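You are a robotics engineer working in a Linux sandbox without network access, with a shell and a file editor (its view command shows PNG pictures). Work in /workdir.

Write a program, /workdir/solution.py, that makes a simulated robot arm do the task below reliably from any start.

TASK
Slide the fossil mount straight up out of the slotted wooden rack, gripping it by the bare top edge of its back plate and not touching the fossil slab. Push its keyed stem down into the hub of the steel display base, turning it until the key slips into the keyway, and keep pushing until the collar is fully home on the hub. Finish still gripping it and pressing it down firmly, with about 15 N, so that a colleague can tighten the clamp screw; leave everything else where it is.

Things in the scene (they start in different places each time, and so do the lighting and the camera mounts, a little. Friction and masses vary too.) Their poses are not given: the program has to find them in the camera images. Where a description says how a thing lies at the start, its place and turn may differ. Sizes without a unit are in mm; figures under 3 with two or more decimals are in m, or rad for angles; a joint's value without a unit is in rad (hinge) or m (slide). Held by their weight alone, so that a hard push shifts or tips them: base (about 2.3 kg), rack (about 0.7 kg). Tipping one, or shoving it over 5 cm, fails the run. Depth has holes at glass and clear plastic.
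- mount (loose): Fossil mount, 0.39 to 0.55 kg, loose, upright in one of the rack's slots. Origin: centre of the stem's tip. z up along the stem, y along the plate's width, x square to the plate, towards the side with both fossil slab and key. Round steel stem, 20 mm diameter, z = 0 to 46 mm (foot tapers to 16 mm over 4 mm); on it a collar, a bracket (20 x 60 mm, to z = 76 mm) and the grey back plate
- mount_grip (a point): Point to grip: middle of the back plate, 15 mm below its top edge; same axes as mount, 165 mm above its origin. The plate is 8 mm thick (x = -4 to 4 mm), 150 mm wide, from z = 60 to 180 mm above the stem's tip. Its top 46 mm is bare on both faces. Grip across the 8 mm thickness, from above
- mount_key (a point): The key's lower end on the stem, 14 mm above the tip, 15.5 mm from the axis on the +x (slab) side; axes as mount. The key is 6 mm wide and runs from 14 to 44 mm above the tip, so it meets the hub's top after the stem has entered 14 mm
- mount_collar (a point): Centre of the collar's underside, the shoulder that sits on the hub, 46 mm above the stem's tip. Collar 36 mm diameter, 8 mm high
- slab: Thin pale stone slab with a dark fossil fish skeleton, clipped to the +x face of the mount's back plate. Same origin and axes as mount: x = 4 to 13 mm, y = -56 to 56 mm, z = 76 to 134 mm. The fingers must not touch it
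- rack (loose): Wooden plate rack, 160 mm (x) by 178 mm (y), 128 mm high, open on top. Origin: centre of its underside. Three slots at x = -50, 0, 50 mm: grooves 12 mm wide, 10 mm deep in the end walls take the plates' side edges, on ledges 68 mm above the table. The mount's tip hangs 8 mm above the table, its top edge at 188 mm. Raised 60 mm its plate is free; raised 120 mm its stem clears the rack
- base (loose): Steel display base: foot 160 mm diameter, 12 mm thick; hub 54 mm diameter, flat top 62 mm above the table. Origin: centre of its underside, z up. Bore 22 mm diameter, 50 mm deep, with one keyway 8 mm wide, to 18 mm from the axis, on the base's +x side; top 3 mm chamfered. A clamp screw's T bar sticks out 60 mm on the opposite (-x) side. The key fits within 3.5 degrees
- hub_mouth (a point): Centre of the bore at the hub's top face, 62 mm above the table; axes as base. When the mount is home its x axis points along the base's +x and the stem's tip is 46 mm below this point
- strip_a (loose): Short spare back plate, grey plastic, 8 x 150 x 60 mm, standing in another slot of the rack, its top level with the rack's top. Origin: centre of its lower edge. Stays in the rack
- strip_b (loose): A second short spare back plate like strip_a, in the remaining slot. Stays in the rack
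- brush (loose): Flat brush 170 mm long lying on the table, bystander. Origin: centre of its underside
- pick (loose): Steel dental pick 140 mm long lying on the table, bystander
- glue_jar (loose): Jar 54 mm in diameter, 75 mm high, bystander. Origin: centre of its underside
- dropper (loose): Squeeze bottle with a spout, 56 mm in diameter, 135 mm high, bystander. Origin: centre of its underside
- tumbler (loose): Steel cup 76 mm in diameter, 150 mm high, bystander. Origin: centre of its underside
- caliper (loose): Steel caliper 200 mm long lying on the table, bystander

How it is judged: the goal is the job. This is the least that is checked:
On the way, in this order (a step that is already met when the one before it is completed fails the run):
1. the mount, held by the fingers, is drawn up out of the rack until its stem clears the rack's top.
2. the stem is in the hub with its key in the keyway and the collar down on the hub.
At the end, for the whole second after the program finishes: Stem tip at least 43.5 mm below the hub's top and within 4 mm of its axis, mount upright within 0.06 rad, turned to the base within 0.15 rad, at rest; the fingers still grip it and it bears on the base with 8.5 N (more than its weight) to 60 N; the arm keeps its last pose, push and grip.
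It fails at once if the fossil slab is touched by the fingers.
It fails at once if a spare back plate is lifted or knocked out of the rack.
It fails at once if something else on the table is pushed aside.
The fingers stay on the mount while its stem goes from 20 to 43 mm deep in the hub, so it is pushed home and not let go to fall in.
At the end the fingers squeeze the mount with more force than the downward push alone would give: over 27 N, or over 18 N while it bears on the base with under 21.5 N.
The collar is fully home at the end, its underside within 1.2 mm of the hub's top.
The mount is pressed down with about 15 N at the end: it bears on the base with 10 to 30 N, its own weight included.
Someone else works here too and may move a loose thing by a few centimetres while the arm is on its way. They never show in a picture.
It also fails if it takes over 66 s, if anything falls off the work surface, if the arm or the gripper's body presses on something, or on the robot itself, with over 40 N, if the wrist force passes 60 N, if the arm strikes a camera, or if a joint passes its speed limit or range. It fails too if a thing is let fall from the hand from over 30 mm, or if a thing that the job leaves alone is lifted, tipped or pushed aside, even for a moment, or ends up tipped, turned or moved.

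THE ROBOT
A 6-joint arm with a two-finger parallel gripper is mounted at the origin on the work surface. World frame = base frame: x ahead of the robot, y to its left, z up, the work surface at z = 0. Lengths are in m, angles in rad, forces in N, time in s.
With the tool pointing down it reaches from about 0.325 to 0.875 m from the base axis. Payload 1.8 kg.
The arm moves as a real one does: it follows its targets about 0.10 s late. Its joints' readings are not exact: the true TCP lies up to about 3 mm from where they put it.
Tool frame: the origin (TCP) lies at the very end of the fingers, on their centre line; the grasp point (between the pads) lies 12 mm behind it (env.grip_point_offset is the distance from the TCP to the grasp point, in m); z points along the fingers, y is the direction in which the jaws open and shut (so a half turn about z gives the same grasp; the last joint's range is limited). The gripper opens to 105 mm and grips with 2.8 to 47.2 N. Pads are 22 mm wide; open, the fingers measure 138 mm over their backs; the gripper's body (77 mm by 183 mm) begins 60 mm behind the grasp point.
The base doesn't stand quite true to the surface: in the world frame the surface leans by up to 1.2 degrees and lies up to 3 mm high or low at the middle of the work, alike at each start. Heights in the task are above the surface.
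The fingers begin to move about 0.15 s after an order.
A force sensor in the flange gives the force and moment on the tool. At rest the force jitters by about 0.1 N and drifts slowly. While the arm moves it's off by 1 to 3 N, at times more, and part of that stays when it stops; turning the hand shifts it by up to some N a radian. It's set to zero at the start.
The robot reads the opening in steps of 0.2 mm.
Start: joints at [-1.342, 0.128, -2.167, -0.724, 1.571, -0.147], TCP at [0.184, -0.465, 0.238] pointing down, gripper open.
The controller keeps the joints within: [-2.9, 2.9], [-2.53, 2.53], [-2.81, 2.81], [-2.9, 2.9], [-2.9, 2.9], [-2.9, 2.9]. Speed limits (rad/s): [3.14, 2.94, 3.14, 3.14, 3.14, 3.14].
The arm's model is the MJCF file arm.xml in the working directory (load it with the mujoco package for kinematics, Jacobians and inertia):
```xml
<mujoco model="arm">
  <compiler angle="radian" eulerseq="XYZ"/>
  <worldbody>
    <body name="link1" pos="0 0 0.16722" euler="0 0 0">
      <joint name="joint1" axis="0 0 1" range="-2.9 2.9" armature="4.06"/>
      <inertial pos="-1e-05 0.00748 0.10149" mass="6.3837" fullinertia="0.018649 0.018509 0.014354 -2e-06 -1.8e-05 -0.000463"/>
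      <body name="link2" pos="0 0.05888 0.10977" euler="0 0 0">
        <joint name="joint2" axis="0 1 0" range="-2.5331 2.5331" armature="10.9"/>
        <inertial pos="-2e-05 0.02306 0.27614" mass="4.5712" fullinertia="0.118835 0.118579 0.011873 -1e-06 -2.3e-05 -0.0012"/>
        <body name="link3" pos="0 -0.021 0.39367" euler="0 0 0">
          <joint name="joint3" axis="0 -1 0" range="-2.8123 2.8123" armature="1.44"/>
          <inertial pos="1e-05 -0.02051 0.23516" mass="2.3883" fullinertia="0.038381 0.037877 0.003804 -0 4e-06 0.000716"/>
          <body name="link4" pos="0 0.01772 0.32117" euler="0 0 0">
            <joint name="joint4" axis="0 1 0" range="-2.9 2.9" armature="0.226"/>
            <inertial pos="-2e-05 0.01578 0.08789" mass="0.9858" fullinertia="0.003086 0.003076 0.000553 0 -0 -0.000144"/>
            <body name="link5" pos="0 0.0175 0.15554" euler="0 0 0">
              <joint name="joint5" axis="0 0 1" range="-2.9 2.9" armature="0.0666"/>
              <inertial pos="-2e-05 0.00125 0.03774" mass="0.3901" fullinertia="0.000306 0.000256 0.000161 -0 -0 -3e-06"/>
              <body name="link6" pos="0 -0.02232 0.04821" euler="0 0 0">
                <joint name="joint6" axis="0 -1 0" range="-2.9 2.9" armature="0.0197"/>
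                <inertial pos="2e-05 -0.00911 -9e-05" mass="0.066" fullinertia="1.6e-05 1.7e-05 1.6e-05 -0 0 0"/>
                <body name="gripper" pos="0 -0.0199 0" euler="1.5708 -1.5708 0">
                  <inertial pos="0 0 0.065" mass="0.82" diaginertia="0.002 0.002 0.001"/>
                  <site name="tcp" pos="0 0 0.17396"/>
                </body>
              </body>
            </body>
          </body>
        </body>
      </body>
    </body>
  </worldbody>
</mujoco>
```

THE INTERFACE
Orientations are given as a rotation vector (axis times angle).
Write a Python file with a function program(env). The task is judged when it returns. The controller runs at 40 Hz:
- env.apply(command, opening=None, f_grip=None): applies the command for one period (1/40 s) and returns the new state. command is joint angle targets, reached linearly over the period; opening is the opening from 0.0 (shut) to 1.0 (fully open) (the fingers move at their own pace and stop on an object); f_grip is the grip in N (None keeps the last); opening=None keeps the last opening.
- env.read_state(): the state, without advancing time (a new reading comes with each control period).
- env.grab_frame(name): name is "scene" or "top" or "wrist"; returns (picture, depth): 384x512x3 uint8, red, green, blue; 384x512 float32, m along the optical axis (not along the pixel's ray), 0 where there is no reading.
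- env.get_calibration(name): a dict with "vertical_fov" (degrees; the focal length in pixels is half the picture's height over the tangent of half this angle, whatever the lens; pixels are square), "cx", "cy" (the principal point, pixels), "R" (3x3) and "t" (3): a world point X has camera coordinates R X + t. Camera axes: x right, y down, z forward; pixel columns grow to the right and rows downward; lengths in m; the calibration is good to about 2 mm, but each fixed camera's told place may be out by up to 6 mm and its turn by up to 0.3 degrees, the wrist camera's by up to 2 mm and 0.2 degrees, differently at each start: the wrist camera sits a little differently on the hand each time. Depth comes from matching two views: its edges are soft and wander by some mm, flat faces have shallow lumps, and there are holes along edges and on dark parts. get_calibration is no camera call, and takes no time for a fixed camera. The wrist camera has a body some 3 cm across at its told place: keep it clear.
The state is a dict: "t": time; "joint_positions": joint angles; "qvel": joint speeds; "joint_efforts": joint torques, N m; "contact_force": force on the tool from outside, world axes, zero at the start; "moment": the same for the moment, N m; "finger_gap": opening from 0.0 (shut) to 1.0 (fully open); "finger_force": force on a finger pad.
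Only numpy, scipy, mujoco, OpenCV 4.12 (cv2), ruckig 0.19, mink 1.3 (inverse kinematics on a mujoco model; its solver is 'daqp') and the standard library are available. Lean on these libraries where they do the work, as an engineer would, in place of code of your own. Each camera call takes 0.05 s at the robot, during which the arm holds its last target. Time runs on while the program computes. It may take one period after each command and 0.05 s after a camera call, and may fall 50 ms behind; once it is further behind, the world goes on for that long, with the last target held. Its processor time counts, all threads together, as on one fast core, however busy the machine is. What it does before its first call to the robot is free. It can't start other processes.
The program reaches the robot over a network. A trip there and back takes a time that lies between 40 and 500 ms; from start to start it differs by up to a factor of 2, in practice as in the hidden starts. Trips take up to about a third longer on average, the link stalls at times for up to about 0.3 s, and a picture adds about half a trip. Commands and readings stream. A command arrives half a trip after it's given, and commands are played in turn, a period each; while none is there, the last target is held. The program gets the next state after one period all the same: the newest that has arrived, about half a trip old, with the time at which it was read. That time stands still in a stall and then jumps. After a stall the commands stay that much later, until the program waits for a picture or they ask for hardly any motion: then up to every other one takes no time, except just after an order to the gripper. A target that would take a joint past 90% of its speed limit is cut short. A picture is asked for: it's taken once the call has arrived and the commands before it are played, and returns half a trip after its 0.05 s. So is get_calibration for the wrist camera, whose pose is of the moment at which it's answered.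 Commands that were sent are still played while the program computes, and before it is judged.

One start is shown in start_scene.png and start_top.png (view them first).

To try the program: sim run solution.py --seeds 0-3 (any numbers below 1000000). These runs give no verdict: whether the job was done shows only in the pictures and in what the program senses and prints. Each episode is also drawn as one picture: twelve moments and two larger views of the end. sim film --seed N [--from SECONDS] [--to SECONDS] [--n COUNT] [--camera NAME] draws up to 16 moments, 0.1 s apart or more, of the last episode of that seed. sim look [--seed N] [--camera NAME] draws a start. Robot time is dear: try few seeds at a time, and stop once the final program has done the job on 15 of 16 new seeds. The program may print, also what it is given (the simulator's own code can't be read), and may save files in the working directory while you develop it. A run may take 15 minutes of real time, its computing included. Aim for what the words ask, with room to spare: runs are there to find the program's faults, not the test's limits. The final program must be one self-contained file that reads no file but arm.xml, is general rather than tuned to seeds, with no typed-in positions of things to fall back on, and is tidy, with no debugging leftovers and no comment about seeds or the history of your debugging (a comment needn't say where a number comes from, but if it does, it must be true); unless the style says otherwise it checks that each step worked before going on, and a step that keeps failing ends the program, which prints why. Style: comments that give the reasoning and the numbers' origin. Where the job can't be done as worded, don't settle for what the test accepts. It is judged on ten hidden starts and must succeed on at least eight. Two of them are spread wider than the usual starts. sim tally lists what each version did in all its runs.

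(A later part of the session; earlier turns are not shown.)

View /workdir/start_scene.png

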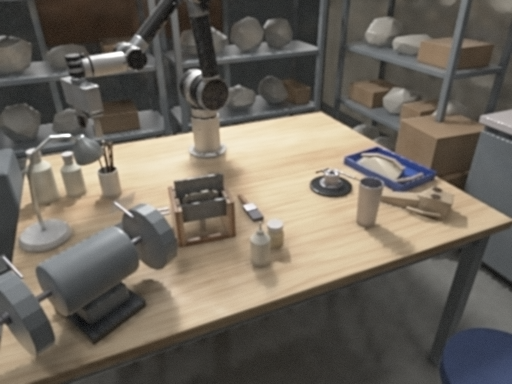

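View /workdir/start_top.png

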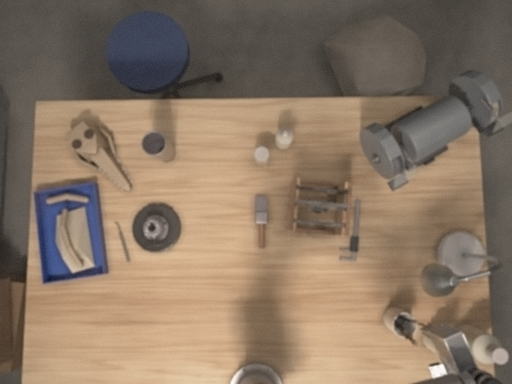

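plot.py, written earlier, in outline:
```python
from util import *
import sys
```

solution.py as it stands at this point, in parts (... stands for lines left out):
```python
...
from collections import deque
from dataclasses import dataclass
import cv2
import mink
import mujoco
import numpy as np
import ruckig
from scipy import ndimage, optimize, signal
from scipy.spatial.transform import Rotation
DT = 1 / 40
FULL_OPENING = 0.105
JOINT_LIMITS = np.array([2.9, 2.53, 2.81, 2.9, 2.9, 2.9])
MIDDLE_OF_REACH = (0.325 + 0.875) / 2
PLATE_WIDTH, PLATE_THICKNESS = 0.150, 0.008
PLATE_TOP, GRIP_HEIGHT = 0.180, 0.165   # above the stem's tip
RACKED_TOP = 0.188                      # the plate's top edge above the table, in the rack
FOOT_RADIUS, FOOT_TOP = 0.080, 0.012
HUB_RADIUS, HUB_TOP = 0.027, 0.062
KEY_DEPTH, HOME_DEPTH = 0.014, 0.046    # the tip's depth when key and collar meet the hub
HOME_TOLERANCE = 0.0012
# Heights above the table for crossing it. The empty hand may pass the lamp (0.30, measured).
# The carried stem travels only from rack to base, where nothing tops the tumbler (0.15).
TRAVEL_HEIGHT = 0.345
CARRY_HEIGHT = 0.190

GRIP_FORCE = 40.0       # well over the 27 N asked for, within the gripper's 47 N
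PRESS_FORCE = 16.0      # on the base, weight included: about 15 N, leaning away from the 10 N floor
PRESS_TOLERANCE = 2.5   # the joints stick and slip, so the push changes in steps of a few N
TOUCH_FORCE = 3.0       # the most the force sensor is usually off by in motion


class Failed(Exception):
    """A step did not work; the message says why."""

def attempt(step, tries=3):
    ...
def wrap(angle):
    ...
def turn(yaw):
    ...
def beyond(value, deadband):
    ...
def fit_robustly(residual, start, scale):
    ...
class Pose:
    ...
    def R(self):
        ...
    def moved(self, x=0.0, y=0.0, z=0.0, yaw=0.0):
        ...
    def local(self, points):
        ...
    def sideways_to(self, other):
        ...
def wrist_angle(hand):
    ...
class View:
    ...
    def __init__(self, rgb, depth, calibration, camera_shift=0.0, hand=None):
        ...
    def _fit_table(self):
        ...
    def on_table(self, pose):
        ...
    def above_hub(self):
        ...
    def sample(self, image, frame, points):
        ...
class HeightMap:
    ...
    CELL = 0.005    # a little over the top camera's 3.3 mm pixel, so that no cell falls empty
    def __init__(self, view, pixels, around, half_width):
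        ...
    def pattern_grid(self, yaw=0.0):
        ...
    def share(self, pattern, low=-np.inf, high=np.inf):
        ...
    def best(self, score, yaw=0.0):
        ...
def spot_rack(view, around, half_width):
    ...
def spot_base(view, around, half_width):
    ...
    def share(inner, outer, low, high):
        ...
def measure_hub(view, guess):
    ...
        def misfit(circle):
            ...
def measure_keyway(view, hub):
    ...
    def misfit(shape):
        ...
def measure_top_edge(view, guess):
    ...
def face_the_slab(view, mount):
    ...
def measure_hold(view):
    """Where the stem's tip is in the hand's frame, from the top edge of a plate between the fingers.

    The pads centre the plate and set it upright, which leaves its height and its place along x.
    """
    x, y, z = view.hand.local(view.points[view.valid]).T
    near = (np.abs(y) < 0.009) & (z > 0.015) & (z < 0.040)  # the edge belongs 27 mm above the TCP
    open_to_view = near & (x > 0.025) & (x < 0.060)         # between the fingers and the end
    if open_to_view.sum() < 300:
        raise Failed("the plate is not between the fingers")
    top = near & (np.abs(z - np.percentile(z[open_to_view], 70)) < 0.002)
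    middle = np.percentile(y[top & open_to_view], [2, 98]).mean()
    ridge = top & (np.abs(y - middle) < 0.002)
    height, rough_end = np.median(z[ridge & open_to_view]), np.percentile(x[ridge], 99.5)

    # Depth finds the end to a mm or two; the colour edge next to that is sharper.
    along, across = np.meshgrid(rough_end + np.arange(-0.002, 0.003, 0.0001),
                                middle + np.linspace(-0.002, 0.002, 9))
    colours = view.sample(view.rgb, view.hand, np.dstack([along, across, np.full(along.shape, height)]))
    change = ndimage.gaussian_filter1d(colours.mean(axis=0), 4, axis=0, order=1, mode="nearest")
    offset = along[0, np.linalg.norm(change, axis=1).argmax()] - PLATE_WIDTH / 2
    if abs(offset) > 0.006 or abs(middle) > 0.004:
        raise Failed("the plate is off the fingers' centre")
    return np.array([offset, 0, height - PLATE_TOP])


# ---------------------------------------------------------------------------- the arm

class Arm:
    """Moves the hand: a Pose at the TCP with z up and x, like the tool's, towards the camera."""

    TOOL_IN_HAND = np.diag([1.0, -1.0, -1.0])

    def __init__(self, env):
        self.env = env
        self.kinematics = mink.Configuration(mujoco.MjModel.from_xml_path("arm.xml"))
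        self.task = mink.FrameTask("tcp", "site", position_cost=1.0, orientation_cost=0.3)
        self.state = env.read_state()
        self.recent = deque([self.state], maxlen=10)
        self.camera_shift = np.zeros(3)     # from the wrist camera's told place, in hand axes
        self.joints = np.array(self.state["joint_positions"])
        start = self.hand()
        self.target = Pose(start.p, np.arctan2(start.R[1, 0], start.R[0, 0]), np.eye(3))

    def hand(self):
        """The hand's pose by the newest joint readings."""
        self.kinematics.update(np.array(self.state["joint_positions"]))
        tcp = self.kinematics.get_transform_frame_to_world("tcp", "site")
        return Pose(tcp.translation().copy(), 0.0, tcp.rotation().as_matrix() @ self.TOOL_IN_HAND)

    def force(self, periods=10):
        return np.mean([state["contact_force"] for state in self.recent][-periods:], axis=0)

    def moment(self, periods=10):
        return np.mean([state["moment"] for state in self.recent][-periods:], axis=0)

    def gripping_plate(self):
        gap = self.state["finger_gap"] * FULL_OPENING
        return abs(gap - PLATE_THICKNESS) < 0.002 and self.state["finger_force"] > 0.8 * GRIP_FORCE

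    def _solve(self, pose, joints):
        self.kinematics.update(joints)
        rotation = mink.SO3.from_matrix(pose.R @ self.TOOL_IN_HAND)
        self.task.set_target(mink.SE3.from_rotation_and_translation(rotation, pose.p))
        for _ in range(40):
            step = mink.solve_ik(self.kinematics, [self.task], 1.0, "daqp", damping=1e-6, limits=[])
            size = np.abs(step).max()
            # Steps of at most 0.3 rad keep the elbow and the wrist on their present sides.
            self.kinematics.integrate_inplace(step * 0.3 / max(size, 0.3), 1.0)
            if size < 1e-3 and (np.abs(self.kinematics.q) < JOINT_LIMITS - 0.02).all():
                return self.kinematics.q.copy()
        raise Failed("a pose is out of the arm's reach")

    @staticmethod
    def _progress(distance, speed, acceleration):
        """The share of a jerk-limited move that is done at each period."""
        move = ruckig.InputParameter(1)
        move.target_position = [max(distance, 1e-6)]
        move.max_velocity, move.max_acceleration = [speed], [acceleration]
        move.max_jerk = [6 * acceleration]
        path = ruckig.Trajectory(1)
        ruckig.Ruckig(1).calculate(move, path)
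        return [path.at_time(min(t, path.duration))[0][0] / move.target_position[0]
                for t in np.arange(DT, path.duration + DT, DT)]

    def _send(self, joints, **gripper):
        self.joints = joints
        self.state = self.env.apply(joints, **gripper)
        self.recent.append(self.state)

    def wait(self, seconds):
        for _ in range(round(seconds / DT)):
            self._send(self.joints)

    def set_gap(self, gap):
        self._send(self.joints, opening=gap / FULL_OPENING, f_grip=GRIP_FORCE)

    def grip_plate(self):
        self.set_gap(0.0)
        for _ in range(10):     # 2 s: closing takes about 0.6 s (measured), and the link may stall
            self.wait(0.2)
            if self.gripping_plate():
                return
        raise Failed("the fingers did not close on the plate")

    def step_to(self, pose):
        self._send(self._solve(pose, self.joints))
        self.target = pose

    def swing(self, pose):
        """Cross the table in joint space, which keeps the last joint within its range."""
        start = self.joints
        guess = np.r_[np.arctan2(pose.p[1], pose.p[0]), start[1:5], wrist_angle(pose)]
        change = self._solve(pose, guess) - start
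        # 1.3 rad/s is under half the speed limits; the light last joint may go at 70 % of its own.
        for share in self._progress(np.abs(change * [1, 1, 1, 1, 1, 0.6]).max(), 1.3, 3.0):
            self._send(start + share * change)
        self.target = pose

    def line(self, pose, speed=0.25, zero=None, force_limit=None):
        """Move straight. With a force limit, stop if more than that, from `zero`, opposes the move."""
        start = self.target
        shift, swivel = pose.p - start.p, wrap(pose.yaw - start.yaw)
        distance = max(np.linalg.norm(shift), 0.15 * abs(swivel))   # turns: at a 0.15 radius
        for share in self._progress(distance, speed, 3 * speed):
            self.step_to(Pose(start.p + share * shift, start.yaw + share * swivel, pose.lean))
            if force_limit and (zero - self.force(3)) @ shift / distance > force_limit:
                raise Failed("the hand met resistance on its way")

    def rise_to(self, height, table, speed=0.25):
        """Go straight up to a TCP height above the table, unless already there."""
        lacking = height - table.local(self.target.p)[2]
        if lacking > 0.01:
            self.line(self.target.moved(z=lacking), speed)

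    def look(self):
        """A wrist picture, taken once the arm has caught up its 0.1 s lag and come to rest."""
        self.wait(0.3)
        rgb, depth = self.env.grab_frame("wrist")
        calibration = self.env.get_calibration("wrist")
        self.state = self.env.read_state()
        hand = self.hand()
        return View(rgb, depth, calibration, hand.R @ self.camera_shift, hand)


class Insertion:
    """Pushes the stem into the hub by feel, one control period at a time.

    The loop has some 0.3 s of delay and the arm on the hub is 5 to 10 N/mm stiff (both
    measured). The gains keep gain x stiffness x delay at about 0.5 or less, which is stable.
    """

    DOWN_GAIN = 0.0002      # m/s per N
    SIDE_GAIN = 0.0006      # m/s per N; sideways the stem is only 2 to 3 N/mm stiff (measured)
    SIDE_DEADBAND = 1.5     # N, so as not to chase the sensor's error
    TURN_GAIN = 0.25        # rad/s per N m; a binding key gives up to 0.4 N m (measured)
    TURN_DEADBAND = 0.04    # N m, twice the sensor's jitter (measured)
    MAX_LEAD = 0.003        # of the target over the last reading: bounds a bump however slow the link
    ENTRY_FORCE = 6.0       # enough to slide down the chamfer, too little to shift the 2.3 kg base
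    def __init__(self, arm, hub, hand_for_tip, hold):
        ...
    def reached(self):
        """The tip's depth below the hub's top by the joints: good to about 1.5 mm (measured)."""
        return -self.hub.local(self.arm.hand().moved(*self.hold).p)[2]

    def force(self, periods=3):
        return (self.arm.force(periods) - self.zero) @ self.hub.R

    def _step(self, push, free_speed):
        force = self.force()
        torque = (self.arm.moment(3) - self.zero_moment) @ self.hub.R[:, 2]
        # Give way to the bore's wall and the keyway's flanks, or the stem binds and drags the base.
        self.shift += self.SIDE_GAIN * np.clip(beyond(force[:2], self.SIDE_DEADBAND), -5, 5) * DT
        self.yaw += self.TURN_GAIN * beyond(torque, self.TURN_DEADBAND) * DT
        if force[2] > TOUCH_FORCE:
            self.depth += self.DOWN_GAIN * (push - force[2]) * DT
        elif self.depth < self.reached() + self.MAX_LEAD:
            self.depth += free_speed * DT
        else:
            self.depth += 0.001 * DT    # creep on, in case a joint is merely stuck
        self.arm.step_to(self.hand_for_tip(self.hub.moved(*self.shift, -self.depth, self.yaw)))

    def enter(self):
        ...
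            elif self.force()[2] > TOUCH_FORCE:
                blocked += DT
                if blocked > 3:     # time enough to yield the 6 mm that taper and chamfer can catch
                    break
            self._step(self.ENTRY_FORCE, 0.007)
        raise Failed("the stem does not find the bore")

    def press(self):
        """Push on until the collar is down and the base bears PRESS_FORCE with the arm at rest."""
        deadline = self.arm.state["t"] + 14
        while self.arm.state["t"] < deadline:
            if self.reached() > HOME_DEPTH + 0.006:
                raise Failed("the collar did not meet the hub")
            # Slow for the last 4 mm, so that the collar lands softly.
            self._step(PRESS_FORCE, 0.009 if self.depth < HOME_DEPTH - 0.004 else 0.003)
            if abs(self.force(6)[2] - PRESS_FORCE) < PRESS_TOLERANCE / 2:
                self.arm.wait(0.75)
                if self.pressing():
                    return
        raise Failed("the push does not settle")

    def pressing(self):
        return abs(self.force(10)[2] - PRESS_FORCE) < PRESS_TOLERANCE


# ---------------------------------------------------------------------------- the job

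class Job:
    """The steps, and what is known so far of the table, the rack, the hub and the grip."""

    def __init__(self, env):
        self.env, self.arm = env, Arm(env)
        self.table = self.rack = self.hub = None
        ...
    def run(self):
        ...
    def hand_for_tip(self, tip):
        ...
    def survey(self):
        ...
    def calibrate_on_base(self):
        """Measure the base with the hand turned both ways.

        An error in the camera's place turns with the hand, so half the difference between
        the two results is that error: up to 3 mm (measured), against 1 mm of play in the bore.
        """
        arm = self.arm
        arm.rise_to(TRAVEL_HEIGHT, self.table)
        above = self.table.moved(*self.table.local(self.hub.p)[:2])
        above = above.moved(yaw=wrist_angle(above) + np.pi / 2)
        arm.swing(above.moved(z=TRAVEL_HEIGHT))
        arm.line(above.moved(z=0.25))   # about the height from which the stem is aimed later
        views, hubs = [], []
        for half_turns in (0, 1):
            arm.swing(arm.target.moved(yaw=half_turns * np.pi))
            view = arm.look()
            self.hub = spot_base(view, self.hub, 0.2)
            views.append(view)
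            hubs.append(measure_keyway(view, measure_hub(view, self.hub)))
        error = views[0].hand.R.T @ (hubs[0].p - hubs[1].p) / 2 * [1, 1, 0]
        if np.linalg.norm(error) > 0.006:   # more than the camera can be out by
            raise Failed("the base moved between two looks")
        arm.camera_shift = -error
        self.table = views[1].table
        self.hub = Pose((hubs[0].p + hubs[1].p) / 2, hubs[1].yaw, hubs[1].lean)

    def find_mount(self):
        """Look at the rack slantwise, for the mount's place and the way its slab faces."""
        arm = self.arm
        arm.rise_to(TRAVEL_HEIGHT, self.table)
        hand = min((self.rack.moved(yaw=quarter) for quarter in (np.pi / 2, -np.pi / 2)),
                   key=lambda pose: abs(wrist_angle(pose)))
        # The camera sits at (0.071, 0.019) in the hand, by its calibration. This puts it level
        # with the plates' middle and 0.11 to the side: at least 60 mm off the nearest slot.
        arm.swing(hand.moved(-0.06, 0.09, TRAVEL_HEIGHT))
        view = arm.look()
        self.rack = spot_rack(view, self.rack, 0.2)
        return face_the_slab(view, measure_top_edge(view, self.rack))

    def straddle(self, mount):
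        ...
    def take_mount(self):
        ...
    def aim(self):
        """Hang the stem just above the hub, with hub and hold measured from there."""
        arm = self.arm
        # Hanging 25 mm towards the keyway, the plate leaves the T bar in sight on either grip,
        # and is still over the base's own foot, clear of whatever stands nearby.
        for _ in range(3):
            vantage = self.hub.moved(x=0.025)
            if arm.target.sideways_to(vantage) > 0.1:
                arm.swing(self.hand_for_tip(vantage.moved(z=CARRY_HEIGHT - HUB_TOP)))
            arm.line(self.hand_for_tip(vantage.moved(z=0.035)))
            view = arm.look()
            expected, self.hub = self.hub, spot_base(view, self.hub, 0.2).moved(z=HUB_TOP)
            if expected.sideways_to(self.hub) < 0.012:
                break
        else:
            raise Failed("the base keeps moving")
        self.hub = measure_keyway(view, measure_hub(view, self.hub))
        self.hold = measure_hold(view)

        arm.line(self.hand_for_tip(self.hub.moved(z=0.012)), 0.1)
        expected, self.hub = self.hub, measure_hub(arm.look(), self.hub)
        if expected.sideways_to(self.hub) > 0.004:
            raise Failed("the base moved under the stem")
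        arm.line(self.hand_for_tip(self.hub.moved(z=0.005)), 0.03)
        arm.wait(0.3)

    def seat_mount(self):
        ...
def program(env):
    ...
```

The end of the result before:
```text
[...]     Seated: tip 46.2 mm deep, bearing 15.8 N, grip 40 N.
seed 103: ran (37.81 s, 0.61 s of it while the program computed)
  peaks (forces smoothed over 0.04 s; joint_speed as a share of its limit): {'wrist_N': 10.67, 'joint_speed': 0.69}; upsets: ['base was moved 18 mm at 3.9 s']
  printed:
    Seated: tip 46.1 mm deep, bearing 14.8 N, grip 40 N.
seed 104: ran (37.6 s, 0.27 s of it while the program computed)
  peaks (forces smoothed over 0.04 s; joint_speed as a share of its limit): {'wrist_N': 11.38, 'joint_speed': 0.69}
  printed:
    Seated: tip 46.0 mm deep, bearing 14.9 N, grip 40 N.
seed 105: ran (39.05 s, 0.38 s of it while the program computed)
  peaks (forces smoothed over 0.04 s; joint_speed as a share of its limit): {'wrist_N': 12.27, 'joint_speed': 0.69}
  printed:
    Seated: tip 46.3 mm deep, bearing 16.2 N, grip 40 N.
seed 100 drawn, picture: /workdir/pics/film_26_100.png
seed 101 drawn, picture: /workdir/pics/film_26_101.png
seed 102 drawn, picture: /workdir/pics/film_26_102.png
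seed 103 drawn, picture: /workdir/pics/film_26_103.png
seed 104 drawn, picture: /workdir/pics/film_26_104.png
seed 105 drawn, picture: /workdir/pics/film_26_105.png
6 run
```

```bash
cd /workdir; python - <<'E'
s=open('solution.py').read()
a=s.index("        views, hubs = [], []"); b=s.index("    def find_mount")
s=s[:a]+'''        hubs = []
        for count in range(4):
            if count:
                arm.swing(arm.target.moved(yaw=np.pi))
            view = arm.look()
            self.hub = spot_base(view, self.hub, 0.2)
            hubs.append(measure_keyway(view, measure_hub(view, self.hub)))
            # A big difference may mean that someone moved the base in between, so it is
            # believed only once a further half turn repeats the look before.
            if (count >= 1 and hubs[-1].sideways_to(hubs[-2]) < 0.007
                    or count >= 2 and hubs[-1].sideways_to(hubs[-3]) < 0.002):
                break
        else:
            raise Failed("the base keeps moving")
        self.table = view.table
        self.hub = Pose((hubs[-1].p + hubs[-2].p) / 2, hubs[-1].yaw, hubs[-1].lean)
        arm.camera_shift = view.hand.R.T @ (self.hub.p - hubs[-1].p) * [1, 1, 0]

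'''+s[b:]
open('solution.py','w').write(s)
E
cat solution.py hooks.py > test.py; sim run test.py --seeds 100;  python plot.py $(ls -t data/p3* | head -1) 12 45; sim run test.py --seeds 102
```

View /workdir/m.png

```text
seed 100: ran (43.63 s, 0.65 s of it while the program computed)
  peaks (forces smoothed over 0.04 s; joint_speed as a share of its limit): {'wrist_N': 25.35, 'joint_speed': 0.69}
  printed:
     30.8 enter reached 19.1 cmd 21.0 shift [0. 0.] yaw 0.0 F [ 0.1 -0.  -0.3] peak [0.7 0.8 0.8]
     41.2 press reached 46.7 cmd 46.6 shift [-1.7  5.1] yaw 0.2 F [ 1.5 -0.6 17.1] peak [ 3.9  7.3 29.9]
    Seated: tip 46.0 mm deep, bearing 17.1 N, grip 40 N.
    485_300 twist -1.5707963267948966 cam [-0.2  1.3 -0. ] q6 max 1.94
      4.0 measure_keyway [ 638.4 -153.2   66.4] 32.6
      6.8 measure_keyway [ 635.8 -153.    66.9] 31.6
     10.2 measure_top_edge [483.2 300.    7.3] 4.4
     10.2 face_the_slab [483.2 300.    7.3] 4.4
     14.0 measure_top_edge [481.  301.7   6.7] 4.4
     16.2 measure_hold [  -0.3    0.  -153.5]
     23.8 measure_keyway [ 637.2 -152.4   66.6] 32.3
     23.8 measure_hold [  -1.1    0.  -153.6]
     41.5 measure_hold [  -1.1    0.  -153.6]
seed 100 drawn, picture: /workdir/pics/film_27_100.png
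1 run
seed 102: ran (40.88 s, 0.33 s of it while the program computed)
  peaks (forces smoothed over 0.04 s; joint_speed as a share of its limit): {'wrist_N': 12.25, 'joint_speed': 0.69}; upsets: ['base was moved 26 mm at 4.1 s']
  printed:
     32.8 enter reached 19.1 cmd 20.7 shift [0. 0.] yaw 0.0 F [ 0.4  1.6 -0.1] peak [1.3 1.9 0.9]
     38.5 press reached 46.2 cmd 48.1 shift [-0.6  0.4] yaw 0.0 F [-3.5  2.5 16.1] peak [ 4.1  2.8 16.4]
    Seated: tip 46.2 mm deep, bearing 16.1 N, grip 40 N.
    510_208 twist -1.5707963267948966 cam [-2.1  1.6 -0. ] q6 max 1.8
      3.8 measure_keyway [ 548.6 -154.5   63.1] 5.4
      6.5 measure_keyway [ 520.9 -149.8   63.2] 4.9
      9.5 measure_keyway [ 525.2 -146.6   63.7] 5.3
     12.1 measure_top_edge [511.5 206.4   5.6] 15.7
     12.1 face_the_slab [511.5 206.4   5.6] 15.7
     16.1 measure_top_edge [510.1 207.7   5.4] 15.6
     18.2 measure_hold [  -1.7    0.  -153.2]
     25.8 measure_keyway [ 522.7 -148.1   62.8] 5.0
     25.8 measure_hold [  -0.4    0.  -153.3]
     38.8 measure_hold [  -0.4    0.  -153.5]
seed 102 drawn, picture: /workdir/pics/film_28_102.png
1 run
```

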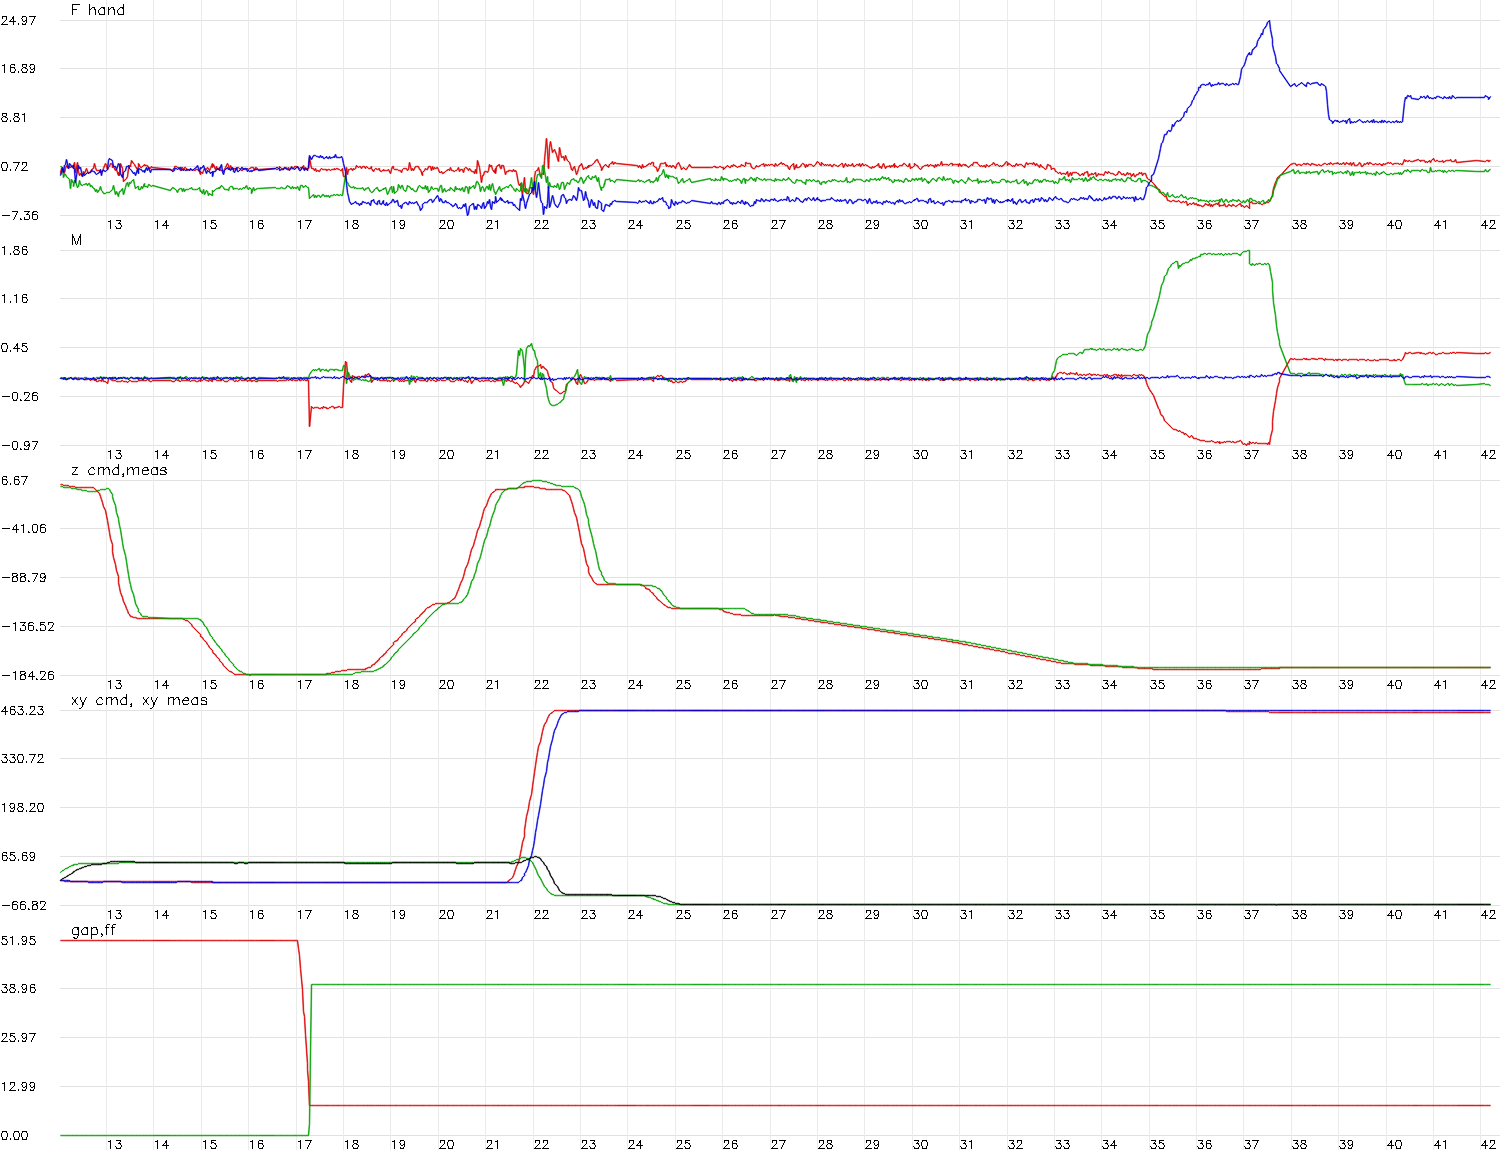

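```bash
cd /workdir; python - <<'E'
s=open('solution.py').read()
def rep(a,b):
    global s
    assert s.count(a)==1,a
    s=s.replace(a,b)
rep('''    TURN_GAIN =''','''    SEATED_DEADBAND = 6.0   # N; side load on a seated collar is harmless, and chasing it upsets the push
    TURN_GAIN =''')
rep('''        self.shift += self.SIDE_GAIN * np.clip(beyond(force[:2], self.SIDE_DEADBAND), -5, 5) * DT
''','''        deadband = self.SEATED_DEADBAND if self.depth > HOME_DEPTH - 0.002 else self.SIDE_DEADBAND
        self.shift += self.SIDE_GAIN * np.clip(beyond(force[:2], deadband), -5, 5) * DT
''')
open('solution.py','w').write(s)
E
cat solution.py hooks.py > test.py; sim run test.py --seeds 100 | head -7; sim run solution.py --seeds 200-207
```

```text
seed 100: ran (40.73 s, 0.81 s of it while the program computed)
  peaks (forces smoothed over 0.04 s; joint_speed as a share of its limit): {'wrist_N': 12.1, 'joint_speed': 0.69}
  printed:
     30.9 enter reached 19.2 cmd 20.9 shift [0. 0.] yaw 0.0 F [ 0.  -0.1 -0.2] peak [0.7 0.9 0.8]
     38.3 press reached 46.5 cmd 49.3 shift [0.  0.1] yaw 0.0 F [-3.9  6.1 15.1] peak [ 4.2  6.8 15.3]
    Seated: tip 46.7 mm deep, bearing 15.1 N, grip 40 N.
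    485_300 twist -1.5707963267948966 cam [-0.2  1.2 -0. ] q6 max 1.93
seed 200: ran (38.74 s, 0.28 s of it while the program computed)
  peaks (forces smoothed over 0.04 s; joint_speed as a share of its limit): {'wrist_N': 11.16, 'joint_speed': 0.69}
  printed:
    Seated: tip 45.8 mm deep, bearing 14.9 N, grip 40 N.
seed 201: ran (37.77 s, 0.51 s of it while the program computed)
  peaks (forces smoothed over 0.04 s; joint_speed as a share of its limit): {'wrist_N': 11.55, 'joint_speed': 0.69}
  printed:
    Seated: tip 46.0 mm deep, bearing 15.3 N, grip 40 N.
seed 202: ran (39.17 s, 0.49 s of it while the program computed)
  peaks (forces smoothed over 0.04 s; joint_speed as a share of its limit): {'wrist_N': 12.19, 'joint_speed': 0.69}
  printed:
    Seated: tip 46.4 mm deep, bearing 15.0 N, grip 40 N.
seed 203: ran (38.45 s, 0.8 s of it while the program computed)
  peaks (forces smoothed over 0.04 s; joint_speed as a share of its limit): {'wrist_N': 12.71, 'joint_speed': 0.69}
  printed:
    Seated: tip 46.2 mm deep, bearing 16.2 N, grip 40 N.
seed 204: ran (61.64 s, 1.02 s of it while the program computed)
  peaks (forces smoothed over 0.04 s; joint_speed as a share of its limit): {'wrist_N': 18.93, 'joint_speed': 0.69}
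  printed:
    seat_mount: the push does not settle
    Seated: tip 45.8 mm deep, bearing 15.3 N, grip 40 N.
seed 205: ran (42.62 s, 0.93 s of it while the program computed)
  peaks (forces smoothed over 0.04 s; joint_speed as a share of its limit): {'wrist_N': 12.74, 'joint_speed': 0.69}; upsets: ['base was moved 21 mm at 24.5 s']
  printed:
    seat_mount: the base moved under the stem
    Seated: tip 46.1 mm deep, bearing 16.6 N, grip 40 N.
seed 206: ran (39.39 s, 0.81 s of it while the program computed)
  peaks (forces smoothed over 0.04 s; joint_speed as a share of its limit): {'wrist_N': 12.75, 'joint_speed': 0.69}
  printed:
    Seated: tip 46.4 mm deep, bearing 15.3 N, grip 40 N.
seed 207: ran (38.63 s, 0.8 s of it while the program computed)
  peaks (forces smoothed over 0.04 s; joint_speed as a share of its limit): {'wrist_N': 11.93, 'joint_speed': 0.69}; upsets: ['base was moved 16 mm at 3.5 s']
  printed:
    Seated: tip 45.9 mm deep, bearing 15.3 N, grip 40 N.
seed 200 drawn, picture: /workdir/pics/film_37_200.png
seed 201 drawn, picture: /workdir/pics/film_37_201.png
seed 202 drawn, picture: /workdir/pics/film_37_202.png
seed 203 drawn, picture: /workdir/pics/film_37_203.png
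seed 204 drawn, picture: /workdir/pics/film_37_204.png
seed 205 drawn, picture: /workdir/pics/film_37_205.png
seed 206 drawn, picture: /workdir/pics/film_37_206.png
seed 207 drawn, picture: /workdir/pics/film_37_207.png
8 run
```

```bash
cd /workdir; sim run test.py --seeds 204 | head -12;  python - <<'E'
from plot import *
import glob,os
f=max(glob.glob('data/p3*'),key=os.path.getmtime); L,P=pickle.load(open(f,'rb')); L=[l for l in L if 31<l[2]['t']<47]; t=np.array([l[2]['t'] for l in L])
qc=np.array([l[1] for l in L]); qm=np.array([l[2]['joint_positions'] for l in L]); tau=np.array([l[2]['joint_efforts'] for l in L])
F=np.array([l[2]['contact_force'] for l in L]); pc=np.array([fk(q)[0] for q in qc]); pm=np.array([fk(q)[0] for q in qm]); r=pm[-1]
plot([('F',F-F[:5].mean(0)),('z',np.clip(np.c_[pc[:,2],pm[:,2]]-r[2],-1,.004)*1e3),('xy cmd, meas',np.c_[pc[:,:2]-r[:2],pm[:,:2]-r[:2]]*1e3),('err 1-4',np.clip((qc-qm)[:,:4]*1e3,-12,12)),('tau',(tau-tau[0])[:,:4])],t,'m.png')
E
```

View /workdir/m.png

```text
seed 204: ran (36.72 s, 0.29 s of it while the program computed)
  peaks (forces smoothed over 0.04 s; joint_speed as a share of its limit): {'wrist_N': 11.68, 'joint_speed': 0.69}
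  printed:
     28.4 enter reached 19.0 cmd 20.4 shift [0. 0.] yaw 0.0 F [-0.2 -0.3 -0.1] peak [0.7 1.1 0.8]
     34.5 press reached 45.4 cmd 47.8 shift [0. 0.] yaw 0.0 F [-4.2  0.6 15. ] peak [ 4.4  1.  15.4]
    Seated: tip 45.7 mm deep, bearing 15.0 N, grip 40 N.
    611_266 twist 1.5707963267948966 cam [-0.5  0.4 -0. ] q6 max 1.84
      3.7 measure_keyway [ 524.9 -271.5   63.7] -18.5
      6.3 measure_keyway [ 523.7 -272.    64.3] -18.4
      9.7 measure_top_edge [565.3 271.3   4.9] -7.8
      9.7 face_the_slab [565.3 271.3   4.9] -7.8
     12.1 measure_top_edge [564.7 272.3   5.1] -7.6
```

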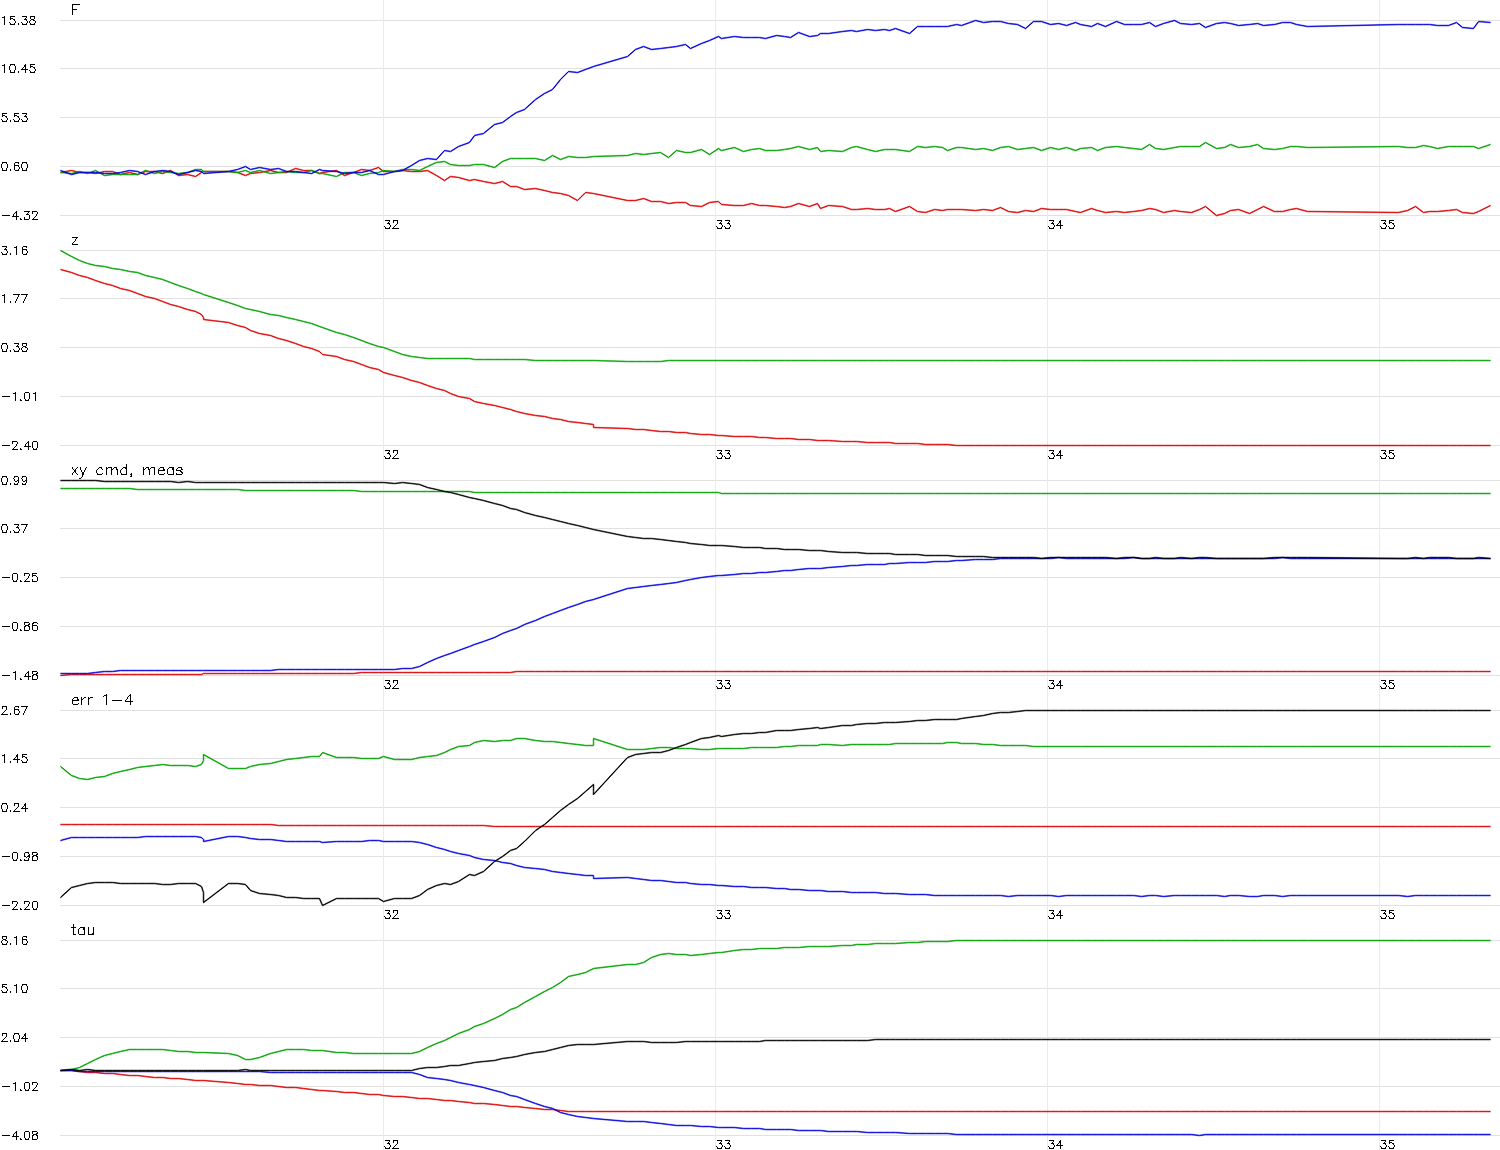

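```bash
cd /workdir; python - <<'E'
s=open('solution.py').read()
def rep(a,b):
    global s
    assert s.count(a)==1,a
    s=s.replace(a,b)
a=s.index("    def press(self):"); b=s.index("    def pressing(self):")
s=s[:a]+'''    def press(self):
        """Push on until the collar is down and the base bears PRESS_FORCE with the arm at rest."""
        deadline = self.arm.state["t"] + 16
        while self.arm.state["t"] < deadline:
            if self.reached() > HOME_DEPTH + 0.006:
                raise Failed("the collar did not meet the hub")
            if self.force()[2] < PRESS_FORCE - 1.5:
                # Slow for the last 4 mm, so that the collar lands softly.
                self._step(PRESS_FORCE, 0.009 if self.depth < HOME_DEPTH - 0.004 else 0.002)
                continue
            self.arm.wait(0.75)
            if self.pressing():
                return
            # Joint friction hides small retreats, so trimming a push downwards only hunts.
            # If it is too hard, unload well and come at it from below again.
            if self.force()[2] > PRESS_FORCE:
                while self.force()[2] > PRESS_FORCE - 3 and self.arm.state["t"] < deadline:
                    self._step(0.0, 0.0)
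        raise Failed("the push does not settle")

'''+s[b:]
rep("PRESS_TOLERANCE = 2.5 ","PRESS_TOLERANCE = 3.5 ")
rep('''    def _step(self, push, free_speed):
''','''    def _step(self, push, free_speed):
        """One period: head for a bearing force of `push`, or go down at `free_speed` if clear."""
        if self.arm.link_stalled():     # acting on stale forces would overshoot
            self.arm.wait(DT)
            return
''')
rep('''    def gripping_plate(self):''','''    def link_stalled(self):
        return self.recent[-1]["t"] == self.recent[-3]["t"]

    def gripping_plate(self):''')
rep("DOWN_GAIN = 0.0002 ","DOWN_GAIN = 0.00017")
rep('''        arm.line(self.hand_for_tip(self.hub.moved(z=0.012)), 0.1)
''','''        # One more look as late as can be, in case the base is moved at the last moment.
        arm.line(self.hand_for_tip(self.hub.moved(z=0.008)), 0.08)
''')
open('solution.py','w').write(s)
E
cat solution.py hooks.py > inj_a.py; cat >> inj_a.py <<'E'
_pr=Insertion.press; _k=[0]
def press(self):
    if not _k[0]:
        _k[0]=1
        while self.force()[2]<23: self._step(30,0.009 if self.depth<.042 else .002)
        self.arm.wait(.5); print(_T(),'overshoot',self.force())
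    _pr(self)
Insertion.press=press
E
sim run inj_a.py --seeds 20-21 | grep -v "measure_\|slab"; python plot.py $(ls -t data/p3* | head -1) 31 55
inj(){ cat solution.py hooks.py > $1; cat >> $1 <<E
_aim=Job.aim; _n=[0]
def aim(self):
    _aim(self)
    if _n[0]==0:
        self.hub=self.hub.moved($2,$3,yaw=np.radians($4)); self.arm.line(self.hand_for_tip(self.hub.moved(z=0.005)),0.1); self.arm.wait(.3)
    _n[0]+=1
Job.aim=aim
E
}
inj inj_b.py 0.02 0.027 0;  sim run inj_b.py --seeds 22 | grep -v "slab\|edge"
```

View /workdir/m.png

```text
seed 20: ran (42.45 s, 0.27 s of it while the program computed)
  peaks (forces smoothed over 0.04 s; joint_speed as a share of its limit): {'wrist_N': 24.22, 'joint_speed': 0.69}; upsets: ['base was moved 26 mm at 4.0 s']
  printed:
     29.1 enter reached 19.0 cmd 20.6 shift [0. 0.] yaw 0.0 F [1.2 0.5 0.5] peak [1.8 1.  0.9]
    34.8583 overshoot [-5.61632028  3.41418831 23.94949172]
     40.0 press reached 44.1 cmd 45.3 shift [0.4 0.5] yaw 0.0 F [-2.7  1.3 14.7] peak [ 6.2  3.9 28.2]
    Seated: tip 46.0 mm deep, bearing 14.9 N, grip 40 N.
    500_-338 twist -1.5707963267948966 cam [-0.5  0.9 -0. ] q6 max 1.69
seed 21: ran (43.1 s, 0.34 s of it while the program computed)
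  peaks (forces smoothed over 0.04 s; joint_speed as a share of its limit): {'wrist_N': 23.74, 'joint_speed': 0.69}
  printed:
     28.8 enter reached 19.1 cmd 20.6 shift [0. 0.] yaw 0.0 F [ 0.5 -1.1  0.3] peak [0.9 1.6 1.1]
    34.75 overshoot [-6.95979152 -2.96793764 24.41559753]
     40.8 press reached 45.6 cmd 47.9 shift [-0.6 -0.5] yaw 0.0 F [-4.2 -1.5 15. ] peak [ 7.4  3.3 27.4]
    Seated: tip 46.1 mm deep, bearing 15.0 N, grip 40 N.
    654_136 twist 1.5707963267948966 cam [-2.   1.4 -0. ] q6 max 1.72
seed 20 drawn, picture: /workdir/pics/film_40_20.png
seed 21 drawn, picture: /workdir/pics/film_40_21.png
2 run
seed 22: ran (50.26 s, 0.61 s of it while the program computed)
  peaks (forces smoothed over 0.04 s; joint_speed as a share of its limit): {'wrist_N': 11.23, 'joint_speed': 0.69}
  printed:
     30.8 enter reached -0.3 cmd -0.8 shift [-0.  0.] yaw 0.0 F [-1.4  0.7 11.7] peak [ 1.8  1.1 12.2]
    seat_mount: the stem does not find the bore
     41.3 enter reached 19.1 cmd 20.8 shift [0. 0.] yaw 0.0 F [0.5 0.8 0.1] peak [1.  1.7 0.8]
     47.8 press reached 45.3 cmd 47.1 shift [0. 0.] yaw 0.0 F [-3.9  1.7 15. ] peak [ 4.2  2.  15.3]
    Seated: tip 46.1 mm deep, bearing 15.1 N, grip 40 N.
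    670_-116 twist -1.5707963267948966 cam [-0.7  1.5 -0. ] q6 max 1.7
      4.3 measure_keyway [486.2 210.3  58.8] 27.3
      7.0 measure_keyway [483.9 207.9  59.3] 26.2
     14.8 measure_hold [  -2.7    0.  -151.3]
     22.3 measure_keyway [485.6 208.4  59.3] 26.5
     22.3 measure_hold [  -1.3    0.  -151.1]
     34.3 measure_keyway [485.1 209.3  59.2] 26.5
     34.3 measure_hold [  -1.4    0.  -151.2]
     48.1 measure_hold [  -1.3    0.  -151.3]
seed 22 drawn, picture: /workdir/pics/film_41_22.png
1 run
```

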